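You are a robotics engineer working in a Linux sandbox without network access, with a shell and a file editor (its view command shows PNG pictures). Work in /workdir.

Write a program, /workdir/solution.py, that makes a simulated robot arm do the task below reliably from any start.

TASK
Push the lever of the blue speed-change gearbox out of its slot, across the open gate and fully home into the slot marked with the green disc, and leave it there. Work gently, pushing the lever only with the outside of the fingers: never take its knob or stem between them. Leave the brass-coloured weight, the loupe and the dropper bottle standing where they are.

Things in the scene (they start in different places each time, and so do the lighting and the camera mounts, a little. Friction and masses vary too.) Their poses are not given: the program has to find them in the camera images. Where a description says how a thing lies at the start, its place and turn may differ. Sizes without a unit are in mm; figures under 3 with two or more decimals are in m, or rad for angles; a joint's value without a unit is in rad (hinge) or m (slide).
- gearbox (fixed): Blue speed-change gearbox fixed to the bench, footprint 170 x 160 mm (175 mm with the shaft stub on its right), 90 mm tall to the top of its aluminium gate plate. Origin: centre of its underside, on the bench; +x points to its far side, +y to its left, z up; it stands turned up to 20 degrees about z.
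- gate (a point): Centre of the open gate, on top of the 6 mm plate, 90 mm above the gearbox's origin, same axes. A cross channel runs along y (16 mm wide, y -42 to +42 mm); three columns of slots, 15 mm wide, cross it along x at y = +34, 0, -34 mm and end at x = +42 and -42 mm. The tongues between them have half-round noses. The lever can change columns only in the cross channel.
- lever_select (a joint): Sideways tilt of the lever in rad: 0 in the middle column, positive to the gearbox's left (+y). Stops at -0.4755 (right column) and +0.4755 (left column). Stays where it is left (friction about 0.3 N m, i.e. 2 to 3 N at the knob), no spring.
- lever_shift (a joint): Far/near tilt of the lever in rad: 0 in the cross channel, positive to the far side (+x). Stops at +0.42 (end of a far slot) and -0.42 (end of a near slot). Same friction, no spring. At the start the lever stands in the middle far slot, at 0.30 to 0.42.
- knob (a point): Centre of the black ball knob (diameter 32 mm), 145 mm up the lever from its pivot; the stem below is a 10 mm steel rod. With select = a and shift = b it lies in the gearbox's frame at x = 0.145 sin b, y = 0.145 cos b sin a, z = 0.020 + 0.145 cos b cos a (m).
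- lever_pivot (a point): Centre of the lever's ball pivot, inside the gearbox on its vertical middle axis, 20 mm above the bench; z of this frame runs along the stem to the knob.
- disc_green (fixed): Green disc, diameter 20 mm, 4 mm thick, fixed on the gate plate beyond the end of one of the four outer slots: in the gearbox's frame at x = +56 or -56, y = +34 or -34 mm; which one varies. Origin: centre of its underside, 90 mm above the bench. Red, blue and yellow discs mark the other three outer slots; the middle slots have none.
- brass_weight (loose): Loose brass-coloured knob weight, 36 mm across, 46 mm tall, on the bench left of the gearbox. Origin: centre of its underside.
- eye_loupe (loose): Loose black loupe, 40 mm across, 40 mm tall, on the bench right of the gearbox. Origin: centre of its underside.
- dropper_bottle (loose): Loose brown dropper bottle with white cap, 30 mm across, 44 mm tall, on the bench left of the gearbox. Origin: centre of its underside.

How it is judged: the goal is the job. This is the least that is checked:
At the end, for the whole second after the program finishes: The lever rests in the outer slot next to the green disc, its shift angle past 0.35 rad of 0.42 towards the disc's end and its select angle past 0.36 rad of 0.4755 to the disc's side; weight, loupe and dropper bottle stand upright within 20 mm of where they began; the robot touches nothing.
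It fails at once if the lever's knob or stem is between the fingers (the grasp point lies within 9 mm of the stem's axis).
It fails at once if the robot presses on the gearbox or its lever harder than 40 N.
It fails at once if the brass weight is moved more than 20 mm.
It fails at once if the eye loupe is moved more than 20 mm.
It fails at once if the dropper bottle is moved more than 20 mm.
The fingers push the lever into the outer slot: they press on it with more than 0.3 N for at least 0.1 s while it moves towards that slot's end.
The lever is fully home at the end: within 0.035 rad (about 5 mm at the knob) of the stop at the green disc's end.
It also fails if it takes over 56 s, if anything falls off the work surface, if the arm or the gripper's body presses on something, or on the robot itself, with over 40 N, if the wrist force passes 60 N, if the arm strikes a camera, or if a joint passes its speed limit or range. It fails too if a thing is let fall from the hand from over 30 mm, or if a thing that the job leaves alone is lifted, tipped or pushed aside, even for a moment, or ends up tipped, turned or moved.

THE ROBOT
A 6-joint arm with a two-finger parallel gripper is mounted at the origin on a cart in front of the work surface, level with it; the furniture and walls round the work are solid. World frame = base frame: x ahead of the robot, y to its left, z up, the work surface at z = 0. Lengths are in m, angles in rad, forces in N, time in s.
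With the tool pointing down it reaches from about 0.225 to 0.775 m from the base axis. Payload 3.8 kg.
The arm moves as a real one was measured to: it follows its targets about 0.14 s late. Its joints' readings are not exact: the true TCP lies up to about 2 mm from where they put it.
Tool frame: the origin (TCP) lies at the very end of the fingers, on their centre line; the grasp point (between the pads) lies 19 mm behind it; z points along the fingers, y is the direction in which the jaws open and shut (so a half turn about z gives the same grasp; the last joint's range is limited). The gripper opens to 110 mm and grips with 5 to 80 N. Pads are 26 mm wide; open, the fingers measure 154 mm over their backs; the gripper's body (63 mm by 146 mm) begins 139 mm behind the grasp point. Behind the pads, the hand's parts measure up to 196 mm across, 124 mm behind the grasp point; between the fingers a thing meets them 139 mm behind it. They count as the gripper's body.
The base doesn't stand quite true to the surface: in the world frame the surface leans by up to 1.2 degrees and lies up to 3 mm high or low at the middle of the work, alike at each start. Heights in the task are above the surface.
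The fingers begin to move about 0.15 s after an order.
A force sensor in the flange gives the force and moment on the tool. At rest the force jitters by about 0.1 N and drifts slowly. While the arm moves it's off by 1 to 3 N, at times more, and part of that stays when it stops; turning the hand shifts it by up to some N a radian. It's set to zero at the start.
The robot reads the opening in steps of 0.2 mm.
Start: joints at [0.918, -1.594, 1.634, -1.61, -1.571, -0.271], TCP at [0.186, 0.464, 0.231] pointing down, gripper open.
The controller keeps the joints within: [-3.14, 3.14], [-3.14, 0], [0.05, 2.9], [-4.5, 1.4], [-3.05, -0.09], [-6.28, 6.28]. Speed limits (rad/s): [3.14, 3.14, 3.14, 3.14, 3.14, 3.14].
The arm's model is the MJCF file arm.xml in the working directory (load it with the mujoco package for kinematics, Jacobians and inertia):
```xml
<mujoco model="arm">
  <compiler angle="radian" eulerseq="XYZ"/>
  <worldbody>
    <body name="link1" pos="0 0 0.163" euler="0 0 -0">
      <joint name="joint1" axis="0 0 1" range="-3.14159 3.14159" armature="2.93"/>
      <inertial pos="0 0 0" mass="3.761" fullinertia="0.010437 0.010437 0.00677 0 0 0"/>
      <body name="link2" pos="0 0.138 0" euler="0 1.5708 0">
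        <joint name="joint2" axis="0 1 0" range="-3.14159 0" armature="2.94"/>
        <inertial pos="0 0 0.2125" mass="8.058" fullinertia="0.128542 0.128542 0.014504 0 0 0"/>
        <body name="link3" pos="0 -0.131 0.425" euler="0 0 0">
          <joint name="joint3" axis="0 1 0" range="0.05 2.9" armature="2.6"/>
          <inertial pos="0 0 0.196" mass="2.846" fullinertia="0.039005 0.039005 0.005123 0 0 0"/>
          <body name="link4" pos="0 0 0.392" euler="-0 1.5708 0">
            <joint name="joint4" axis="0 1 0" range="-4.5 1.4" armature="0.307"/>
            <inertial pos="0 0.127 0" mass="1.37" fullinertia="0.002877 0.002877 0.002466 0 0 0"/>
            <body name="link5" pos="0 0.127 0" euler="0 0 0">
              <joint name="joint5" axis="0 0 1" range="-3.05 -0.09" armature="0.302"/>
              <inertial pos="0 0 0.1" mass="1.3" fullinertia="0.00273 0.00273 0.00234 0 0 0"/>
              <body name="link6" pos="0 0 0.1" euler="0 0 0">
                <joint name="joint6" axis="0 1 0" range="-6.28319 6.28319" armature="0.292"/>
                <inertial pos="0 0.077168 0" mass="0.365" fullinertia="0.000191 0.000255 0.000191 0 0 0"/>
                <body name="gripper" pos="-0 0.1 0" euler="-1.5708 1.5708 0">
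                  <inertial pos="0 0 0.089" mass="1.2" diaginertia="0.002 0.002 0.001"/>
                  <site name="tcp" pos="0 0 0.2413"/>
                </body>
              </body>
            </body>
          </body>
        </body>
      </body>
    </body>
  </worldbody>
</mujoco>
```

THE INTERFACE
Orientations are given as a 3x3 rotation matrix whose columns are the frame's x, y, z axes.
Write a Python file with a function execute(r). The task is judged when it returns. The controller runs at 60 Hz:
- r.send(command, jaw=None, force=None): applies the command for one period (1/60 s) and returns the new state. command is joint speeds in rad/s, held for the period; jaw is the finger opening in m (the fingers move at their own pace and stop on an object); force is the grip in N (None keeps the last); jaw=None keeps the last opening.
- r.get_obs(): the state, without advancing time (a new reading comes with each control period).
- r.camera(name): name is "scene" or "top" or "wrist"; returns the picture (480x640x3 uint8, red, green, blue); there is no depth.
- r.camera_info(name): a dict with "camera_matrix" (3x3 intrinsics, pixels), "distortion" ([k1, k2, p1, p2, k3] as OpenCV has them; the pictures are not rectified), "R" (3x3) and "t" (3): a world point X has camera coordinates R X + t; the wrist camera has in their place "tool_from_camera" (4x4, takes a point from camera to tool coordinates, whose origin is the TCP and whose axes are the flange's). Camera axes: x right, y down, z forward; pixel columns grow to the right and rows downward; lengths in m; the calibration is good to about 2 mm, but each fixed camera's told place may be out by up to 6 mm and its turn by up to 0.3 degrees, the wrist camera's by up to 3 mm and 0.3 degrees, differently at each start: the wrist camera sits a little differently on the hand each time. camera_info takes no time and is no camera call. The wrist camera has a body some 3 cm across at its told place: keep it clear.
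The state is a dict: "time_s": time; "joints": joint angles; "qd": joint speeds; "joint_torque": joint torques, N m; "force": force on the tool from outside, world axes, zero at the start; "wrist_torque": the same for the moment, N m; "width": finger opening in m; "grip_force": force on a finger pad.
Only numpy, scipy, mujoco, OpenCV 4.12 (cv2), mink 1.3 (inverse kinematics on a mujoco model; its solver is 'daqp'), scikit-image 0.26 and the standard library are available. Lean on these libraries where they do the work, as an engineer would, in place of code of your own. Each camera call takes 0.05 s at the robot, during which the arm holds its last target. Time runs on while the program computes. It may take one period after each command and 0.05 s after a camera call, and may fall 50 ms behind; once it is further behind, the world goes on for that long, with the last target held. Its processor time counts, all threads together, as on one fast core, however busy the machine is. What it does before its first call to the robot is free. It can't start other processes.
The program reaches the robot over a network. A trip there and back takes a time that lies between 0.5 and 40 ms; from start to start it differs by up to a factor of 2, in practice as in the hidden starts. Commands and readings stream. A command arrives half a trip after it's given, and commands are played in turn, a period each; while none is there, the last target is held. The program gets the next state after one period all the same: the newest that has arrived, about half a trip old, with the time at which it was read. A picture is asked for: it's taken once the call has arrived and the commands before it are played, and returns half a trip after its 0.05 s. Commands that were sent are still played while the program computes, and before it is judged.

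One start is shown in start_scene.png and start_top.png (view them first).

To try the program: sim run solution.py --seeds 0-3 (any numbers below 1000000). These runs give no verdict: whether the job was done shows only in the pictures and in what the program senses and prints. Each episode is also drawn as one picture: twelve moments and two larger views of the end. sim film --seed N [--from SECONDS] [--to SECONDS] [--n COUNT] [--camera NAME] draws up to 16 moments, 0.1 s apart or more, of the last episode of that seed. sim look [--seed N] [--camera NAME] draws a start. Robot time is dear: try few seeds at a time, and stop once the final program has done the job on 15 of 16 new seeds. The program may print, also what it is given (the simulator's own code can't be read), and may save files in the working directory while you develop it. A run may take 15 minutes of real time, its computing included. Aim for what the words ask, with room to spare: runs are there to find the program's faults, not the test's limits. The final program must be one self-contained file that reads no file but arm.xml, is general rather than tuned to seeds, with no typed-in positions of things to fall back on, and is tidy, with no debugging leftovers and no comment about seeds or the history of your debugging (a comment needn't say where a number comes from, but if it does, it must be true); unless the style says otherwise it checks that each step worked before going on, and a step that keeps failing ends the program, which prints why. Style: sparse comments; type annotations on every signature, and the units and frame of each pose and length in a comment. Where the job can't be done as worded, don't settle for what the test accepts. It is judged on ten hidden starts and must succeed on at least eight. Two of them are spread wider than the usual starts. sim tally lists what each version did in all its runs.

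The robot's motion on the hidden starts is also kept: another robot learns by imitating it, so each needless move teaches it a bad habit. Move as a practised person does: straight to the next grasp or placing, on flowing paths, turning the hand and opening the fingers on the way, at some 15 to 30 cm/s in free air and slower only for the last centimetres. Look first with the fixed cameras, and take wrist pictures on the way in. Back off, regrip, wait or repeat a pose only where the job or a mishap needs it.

View /workdir/start_scene.png

View /workdir/start_top.png

```bash
cd /workdir; ls -la; cat arm.xml | head -5; sim --help; sim run --help; sim look --help; sim film --help; nproc
```

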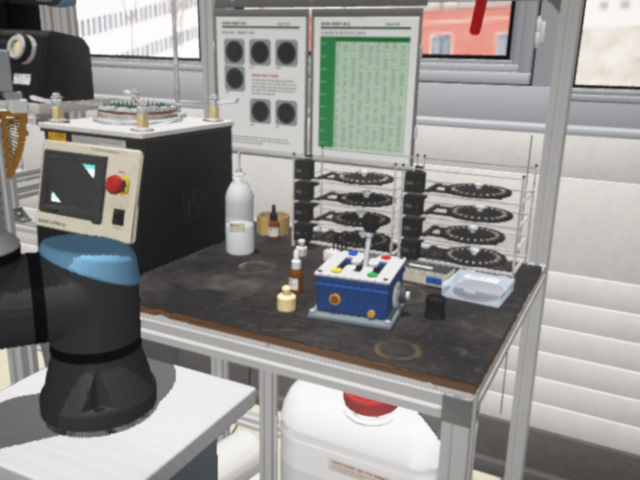

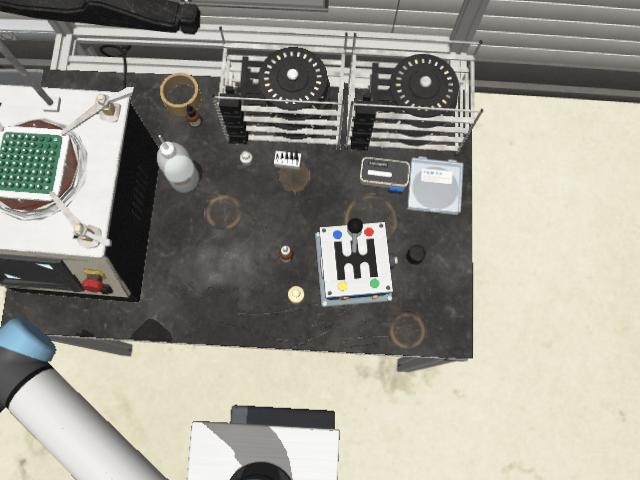

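```text
total 844
drwxr-xr-x  3 agent agent   4096 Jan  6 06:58 .
drwxr-xr-x 23 root  root    4096 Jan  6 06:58 ..
-rw-r--r--  1 agent agent   1907 Jan  1  1970 arm.xml
drwxr-xr-x  2 agent agent   4096 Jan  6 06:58 pics
-rw-r--r--  1 agent agent 422795 Jan  1  1970 start_scene.png
-rw-r--r--  1 agent agent 420575 Jan  1  1970 start_top.png
<mujoco model="arm">
  <compiler angle="radian" eulerseq="XYZ"/>
  <worldbody>
    <body name="link1" pos="0 0 0.163" euler="0 0 -0">
      <joint name="joint1" axis="0 0 1" range="-3.14159 3.14159" armature="2.93"/>
usage: sim [-h] {run,look,film,tally} ...

positional arguments:
  {run,look,film,tally}

options:
  -h, --help            show this help message and exit
usage: sim run [-h] [--seeds SEEDS] [--film] program

positional arguments:
  program

options:
  -h, --help     show this help message and exit
  --seeds SEEDS
  --film
usage: sim look [-h] [--seed SEED] [--camera CAMERA]

options:
  -h, --help       show this help message and exit
  --seed SEED
  --camera CAMERA
usage: sim film [-h] [--seed SEED] [--from START] [--to STOP] [--n N]
                [--camera CAMERA]

options:
  -h, --help       show this help message and exit
  --seed SEED
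  --from START
  --to STOP
  --n N
  --camera CAMERA
4
```

```bash
cd /workdir; for s in 0 1 2; do for c in top wrist; do sim look --seed $s --camera $c; done; done; ls pics; sim tally
mkdir -p data
cat > probe.py <<'E'
import numpy as np, cv2, pickle, time, os
def execute(r):
    d={}
    for n in ("top","scene","wrist"):
        d[n]=r.camera(n); d[n+"_info"]=r.camera_info(n)
    d["obs"]=r.get_obs()
    k=len(os.listdir("/workdir/data"))
    pickle.dump(d,open(f"/workdir/data/s{time.time_ns()}.pkl","wb"))
    for n in ("top","scene","wrist"): print(n,d[n+"_info"])
    print(d["obs"])
E
sim run probe.py --seeds 0; ls data
```

```text
picture: /workdir/pics/look_1.png
picture: /workdir/pics/look_2.png
picture: /workdir/pics/look_3.png
picture: /workdir/pics/look_4.png
picture: /workdir/pics/look_5.png
picture: /workdir/pics/look_6.png
look_1.png
look_2.png
look_3.png
look_4.png
look_5.png
look_6.png
no runs yet
seed 0: ran (1.46 s)
  peaks (forces smoothed over 0.04 s; joint_speed as a share of its limit): {'wrist_N': 0.03, 'joint_speed': 0.0}
  printed:
    top {'camera_matrix': array([[635.73406482,   0.        , 314.56177658],
           [  0.        , 635.73406482, 246.84175073],
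           [  0.        ,   0.        ,   1.        ]]), 'distortion': array([-0.06899119,  0.        ,  0.        ,  0.        ,  0.        ]), 'R': array([[-4.18417650e-03, -9.99865558e-01,  1.58543187e-02],
           [-9.75743214e-01,  6.11978658e-04, -2.18917350e-01],
           [ 2.18878216e-01, -1.63857327e-02, -9.75614593e-01]]), 't': array([-0.06188425,  0.54705117,  1.31173995])}
    scene {'camera_matrix': array([[649.93819484,   0.        , 318.21014861],
           [  0.        , 649.93819484, 241.86917049],
           [  0.        ,   0.        ,   1.        ]]), 'distortion': array([0.04587572, 0.        , 0.        , 0.        , 0.        ]), 'R': array([[ 0.43720076, -0.89921079, -0.01659645],
           [-0.25366308, -0.10558592, -0.96151269],
           [ 0.86285024,  0.42458399, -0.27425883]]), 't': array([-0.30683472,  0.2309617 ,  0.92677415])}
    wrist {'camera_matrix': array([[458.08351981,   0.        , 325.24740439],
           [  0.        , 458.08351981, 237.02876424],
           [  0.        ,   0.        ,   1.        ]]), 'distortion': array([-0.00289012,  0.        ,  0.        ,  0.        ,  0.        ]), 'tool_from_camera': array([[-5.45498718e-04,  9.70008440e-01,  2.43070624e-01,
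            -8.16707786e-02],
           [-9.99999798e-01, -4.50078276e-04, -4.48095618e-04,
            -1.34398694e-02],
           [-3.25255724e-04, -2.43070819e-01,  9.70008490e-01,
            -2.21528213e-01],
           [ 0.00000000e+00,  0.00000000e+00,  0.00000000e+00,
             1.00000000e+00]])}
    {'time_s': 0.1583, 'joints': array([ 0.9177  , -1.594296,  1.6338  , -1.610304, -1.5708  , -0.271296]), 'qd': array([-0.00149108,  0.00455038, -0.00274422, -0.00066761, -0.00025039,
           -0.00120238]), 'joint_torque': array([ 1.24566030e-01, -2.29931573e+01, -2.46302406e+01, -2.83919605e+00,
            1.95947511e-02,  1.35138476e-02]), 'force': array([-0.13708802,  0.11288296, -0.1460389 ]), 'wrist_torque': array([-0.00292406, -0.00126678,  0.00156292]), 'grip_force': 0.0, 'width': 0.110547}
1 run
s1799218730216677693.pkl
```

```bash
cd /workdir; for s in 3 4 5 6 7 8 9 10 11 12; do sim look --seed $s --camera top; done >/dev/null; python -c "
import cv2,numpy as np
ims=[cv2.imread(f'pics/look_{i}.png') for i in [1,3,5]+list(range(7,16))]
print(ims[0].shape)
cv2.imwrite('m.png',np.vstack([np.hstack([i[120:400,180:520] for i in ims[k:k+4]]) for k in (0,4,8)]))
"; ls pics
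```

View /workdir/m.png

View /workdir/pics/look_2.png

```text
(480, 640, 3)
look_1.png
look_10.png
look_11.png
look_12.png
look_13.png
look_14.png
look_15.png
look_16.png
look_2.png
look_3.png
look_4.png
look_5.png
look_6.png
look_7.png
look_8.png
look_9.png
```

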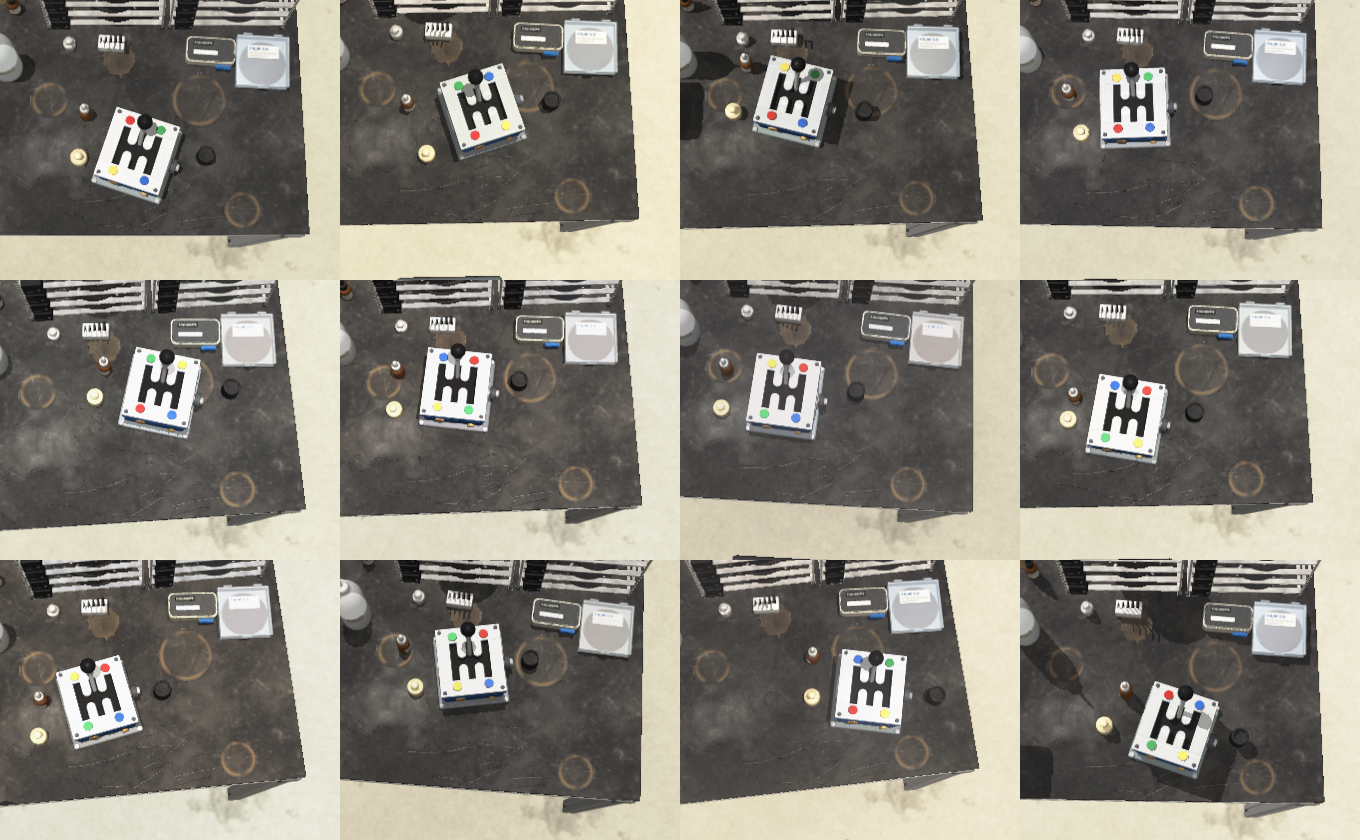

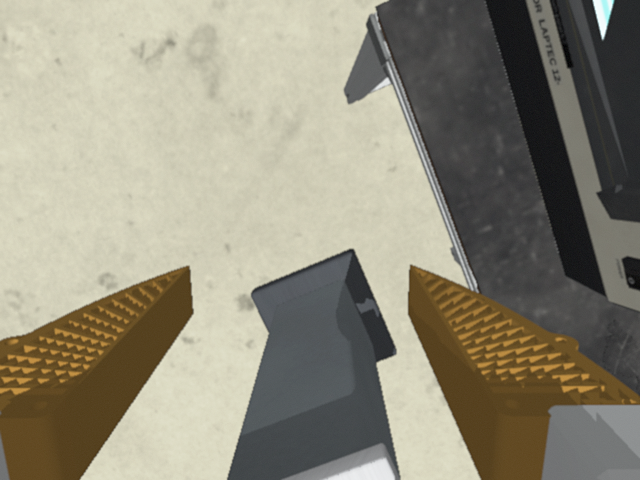

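```bash
cd /workdir; cat > t.py <<'E'
import pickle,glob,cv2,numpy as np,mujoco
d=pickle.load(open(glob.glob('data/*.pkl')[0],'rb'))
for n in('top','scene'):
    im=cv2.resize(d[n][:,:,::-1],None,fx=2,fy=2,interpolation=cv2.INTER_CUBIC); I=d[n+'_info']
    def P(X): return tuple((cv2.projectPoints(np.array([X],float),cv2.Rodrigues(I['R'])[0],I['t'],I['camera_matrix'],I['distortion'])[0].ravel()*2+.5).astype(int))
    for x in np.arange(.3,1.01,.1):
        for y in np.arange(-.5,.61,.1):
            cv2.circle(im,P((x,y,0)),3,(0,0,255),-1)
            if abs(y)<.01 or abs(x-.3)<.01: cv2.putText(im,f'{x:.1f},{y:.1f}',P((x,y,0)),0,.45,(0,0,255))
    cv2.imwrite(n+'.png',im)
m=mujoco.MjModel.from_xml_path('arm.xml');D=mujoco.MjData(m);D.qpos[:]=d['obs']['joints'];mujoco.mj_forward(m,D);print(D.site_xpos,D.site_xmat.reshape(3,3),D.xpos)
E
python t.py
```

View /workdir/top.png

View /workdir/scene.png

```text
[[0.18628565 0.46399989 0.23109935]] [[-3.72595176e-01 -9.27993984e-01 -2.72344756e-06]
 [-9.27993984e-01  3.72595176e-01 -3.78068085e-06]
 [ 4.52319251e-06  1.11867951e-06 -1.00000000e+00]] [[ 0.          0.          0.        ]
 [ 0.          0.          0.163     ]
 [-0.10960045  0.08385548  0.163     ]
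 [-0.01162674 -0.00367651  0.58788269]
 [ 0.22638557  0.30740935  0.57239971]
 [ 0.1255214   0.3845807   0.57239971]
 [ 0.18628624  0.46400131  0.57239935]
 [ 0.18628631  0.4640008   0.47239935]]
```

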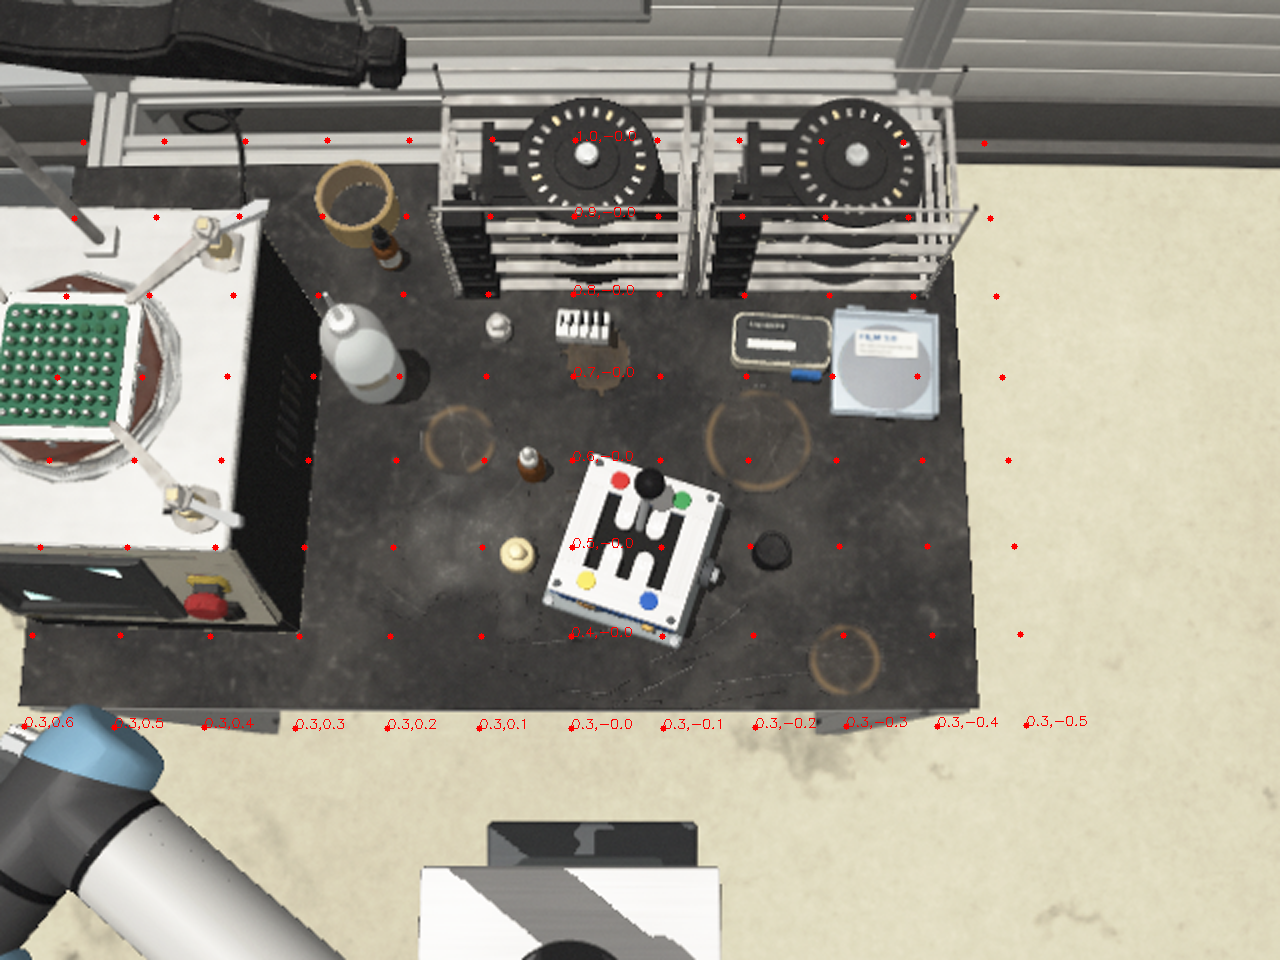

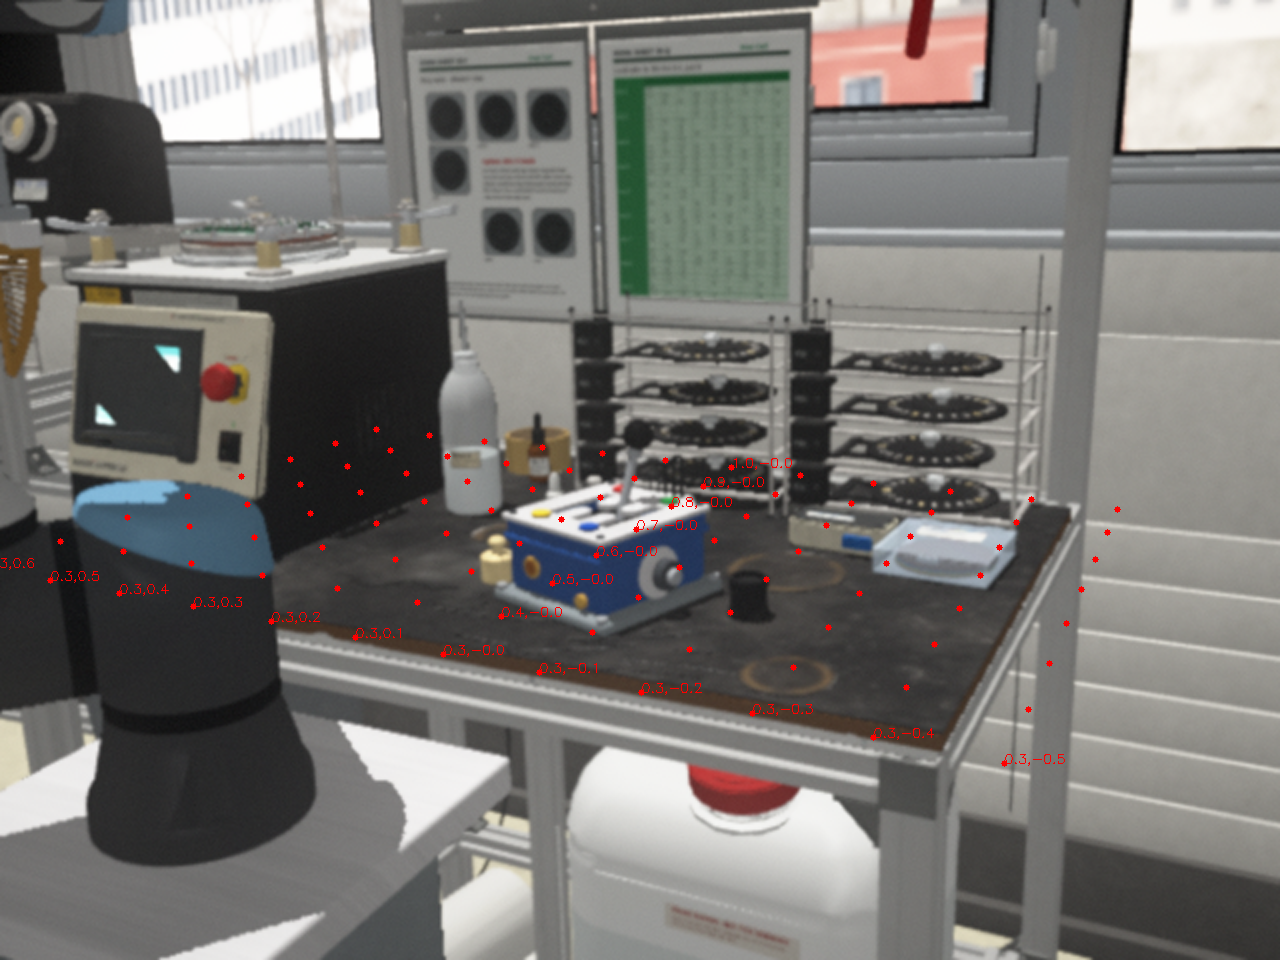

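```bash
cd /workdir; cat > core.py <<'E'
import cv2, mink, mujoco, numpy as np
from scipy.spatial.transform import Rotation
from scipy.interpolate import CubicSpline, BPoly
DT=1/60
DISCS=np.array([[.056,.034,.092],[.056,-.034,.092],[-.056,.034,.092],[-.056,-.034,.092]])
def pose(p,rv):
    T=np.eye(4);T[:3,:3]=Rotation.from_rotvec(rv).as_matrix();T[:3,3]=p;return T
def tf(T,p): return p@T[:3,:3].T+T[:3,3]
def project(info,Tcw,p):
    c=tf(Tcw,np.asarray(p,float).reshape(-1,3)); 
    return cv2.projectPoints(c,np.zeros(3),np.zeros(3),info['camera_matrix'],info['distortion'])[0].reshape(-1,2)
def template(yaw,res=.003):
    g=np.arange(-33,34)*res
    X,Y=np.meshgrid(g,g,indexing='ij'); x=np.cos(yaw)*X+np.sin(yaw)*Y; y=-np.sin(yaw)*X+np.cos(yaw)*Y
    plate=(abs(x)<.075)&(abs(y)<.07)
    slots=(abs(y)<.042)&(abs(x)<.042)&((abs(x)<.008)|(abs(y)<.0075)|(abs(y)>.0265))
    return cv2.GaussianBlur((plate&~slots).astype(np.float32),(0,0),.8)
YAWS=np.radians(np.arange(-36,37,3)); TM=[template(a) for a in YAWS]
def locate(img,info):
    T=np.eye(4);T[:3,:3]=info['R'];T[:3,3]=info['t']
    xs=np.arange(.25,.85,.003);ys=np.arange(-.5,.35,.003)
    X,Y=np.meshgrid(xs,ys,indexing='ij')
    uv=project(info,T,np.stack([X,Y,np.full_like(X,.09)],-1)).reshape(*X.shape,2).astype(np.float32)
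    flat=cv2.remap(img.max(2),uv,None,cv2.INTER_LINEAR).astype(np.float32)
    best=max((cv2.minMaxLoc(cv2.matchTemplate(flat,t,cv2.TM_CCOEFF_NORMED))[1::2]+(a,) for a,t in zip(YAWS,TM)))
    s,(j,i),a=best
    B=pose([xs[i+33],ys[j+33],0],[0,0,a])
    px=project(info,T,tf(B,DISCS))
    col=np.array([cv2.getRectSubPix(img,(5,5),tuple(p)).mean((0,1)) for p in px])
    green=(col[:,1]-col[:,[0,2]].max(1))/col.max(1)
    return B,s,green,px
class Arm:
    def __init__(s,r):
        s.r=r; s.m=mujoco.MjModel.from_xml_path('arm.xml'); s.cfg=mink.Configuration(s.m); s.meas=mink.Configuration(s.m)
        s.task=mink.FrameTask('tcp','site',1.,.3); s.obs=r.get_obs(); s.cfg.update(s.obs['joints']); s.log=[]
    def fk(s,q):
        s.meas.update(q); return s.meas.get_transform_frame_to_world('tcp','site').as_matrix()
    def cmd(s): return s.cfg.get_transform_frame_to_world('tcp','site').as_matrix()
    def step(s,T):
        s.task.set_target(mink.SE3.from_matrix(T))
        v=mink.solve_ik(s.cfg,[s.task],DT,'daqp',damping=1e-8); s.cfg.integrate_inplace(v,DT)
        s.obs=s.r.send(v,jaw=0.,force=20.)
        s.log.append(np.r_[s.obs['time_s'],T[:3,3],s.fk(s.obs['joints'])[:3,3],s.obs['force'],s.obs['width']])
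E
cat > t.py <<'E'
from core import *
import pickle,glob,time
d=pickle.load(open(glob.glob('data/*.pkl')[0],'rb'))
for f in [f'pics/look_{i}.png' for i in [1,3,5]+list(range(7,17))]+['start_top.png']:
    t=time.process_time();B,s,g,px=locate(cv2.imread(f)[:,:,::-1].copy(),d['top_info'])
    print(B[:2,3].round(3),np.degrees(np.arctan2(B[1,0],B[0,0])).round(),round(s,2),g.round(2),round(time.process_time()-t,3))
E
python t.py
```

```text
[ 0.49  -0.068] -18.0 0.84 [-0.7   0.42 -0.05 -0.45] 0.074
[ 0.586 -0.077] 18.0 0.84 [ 0.44 -0.42 -0.68 -0.02] 0.06
[ 0.61  -0.017] -15.0 0.84 [-0.08  0.43 -0.69 -0.45] 0.059
[ 0.595 -0.017] 3.0 0.84 [-0.07  0.41 -0.67 -0.4 ] 0.057
[ 0.586 -0.119] -12.0 0.81 [ 0.41 -0.   -0.64 -0.38] 0.058
[ 0.592 -0.023] -6.0 0.86 [-0.42 -0.67  0.    0.37] 0.057
[0.577 0.004] -9.0 0.87 [-0.01 -0.6   0.36 -0.38] 0.058
[ 0.526 -0.002] -9.0 0.83 [-0.43 -0.63  0.38 -0.  ] 0.058
[0.52  0.019] 15.0 0.85 [ 0.   -0.65  0.39 -0.39] 0.057
[ 0.601 -0.053] 6.0 0.88 [ 0.38 -0.65 -0.02 -0.38] 0.059
[ 0.541 -0.182] -6.0 0.86 [-0.41  0.38 -0.62 -0.01] 0.059
[ 0.46  -0.104] -18.0 0.87 [-0.71 -0.47  0.42 -0.03] 0.057
[ 0.517 -0.056] -12.0 0.84 [-0.64 -0.    0.35 -0.34] 0.059
[ 0.514 -0.149] 6.0 0.84 [-0.48 -0.71 -0.05  0.41] 0.058
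```

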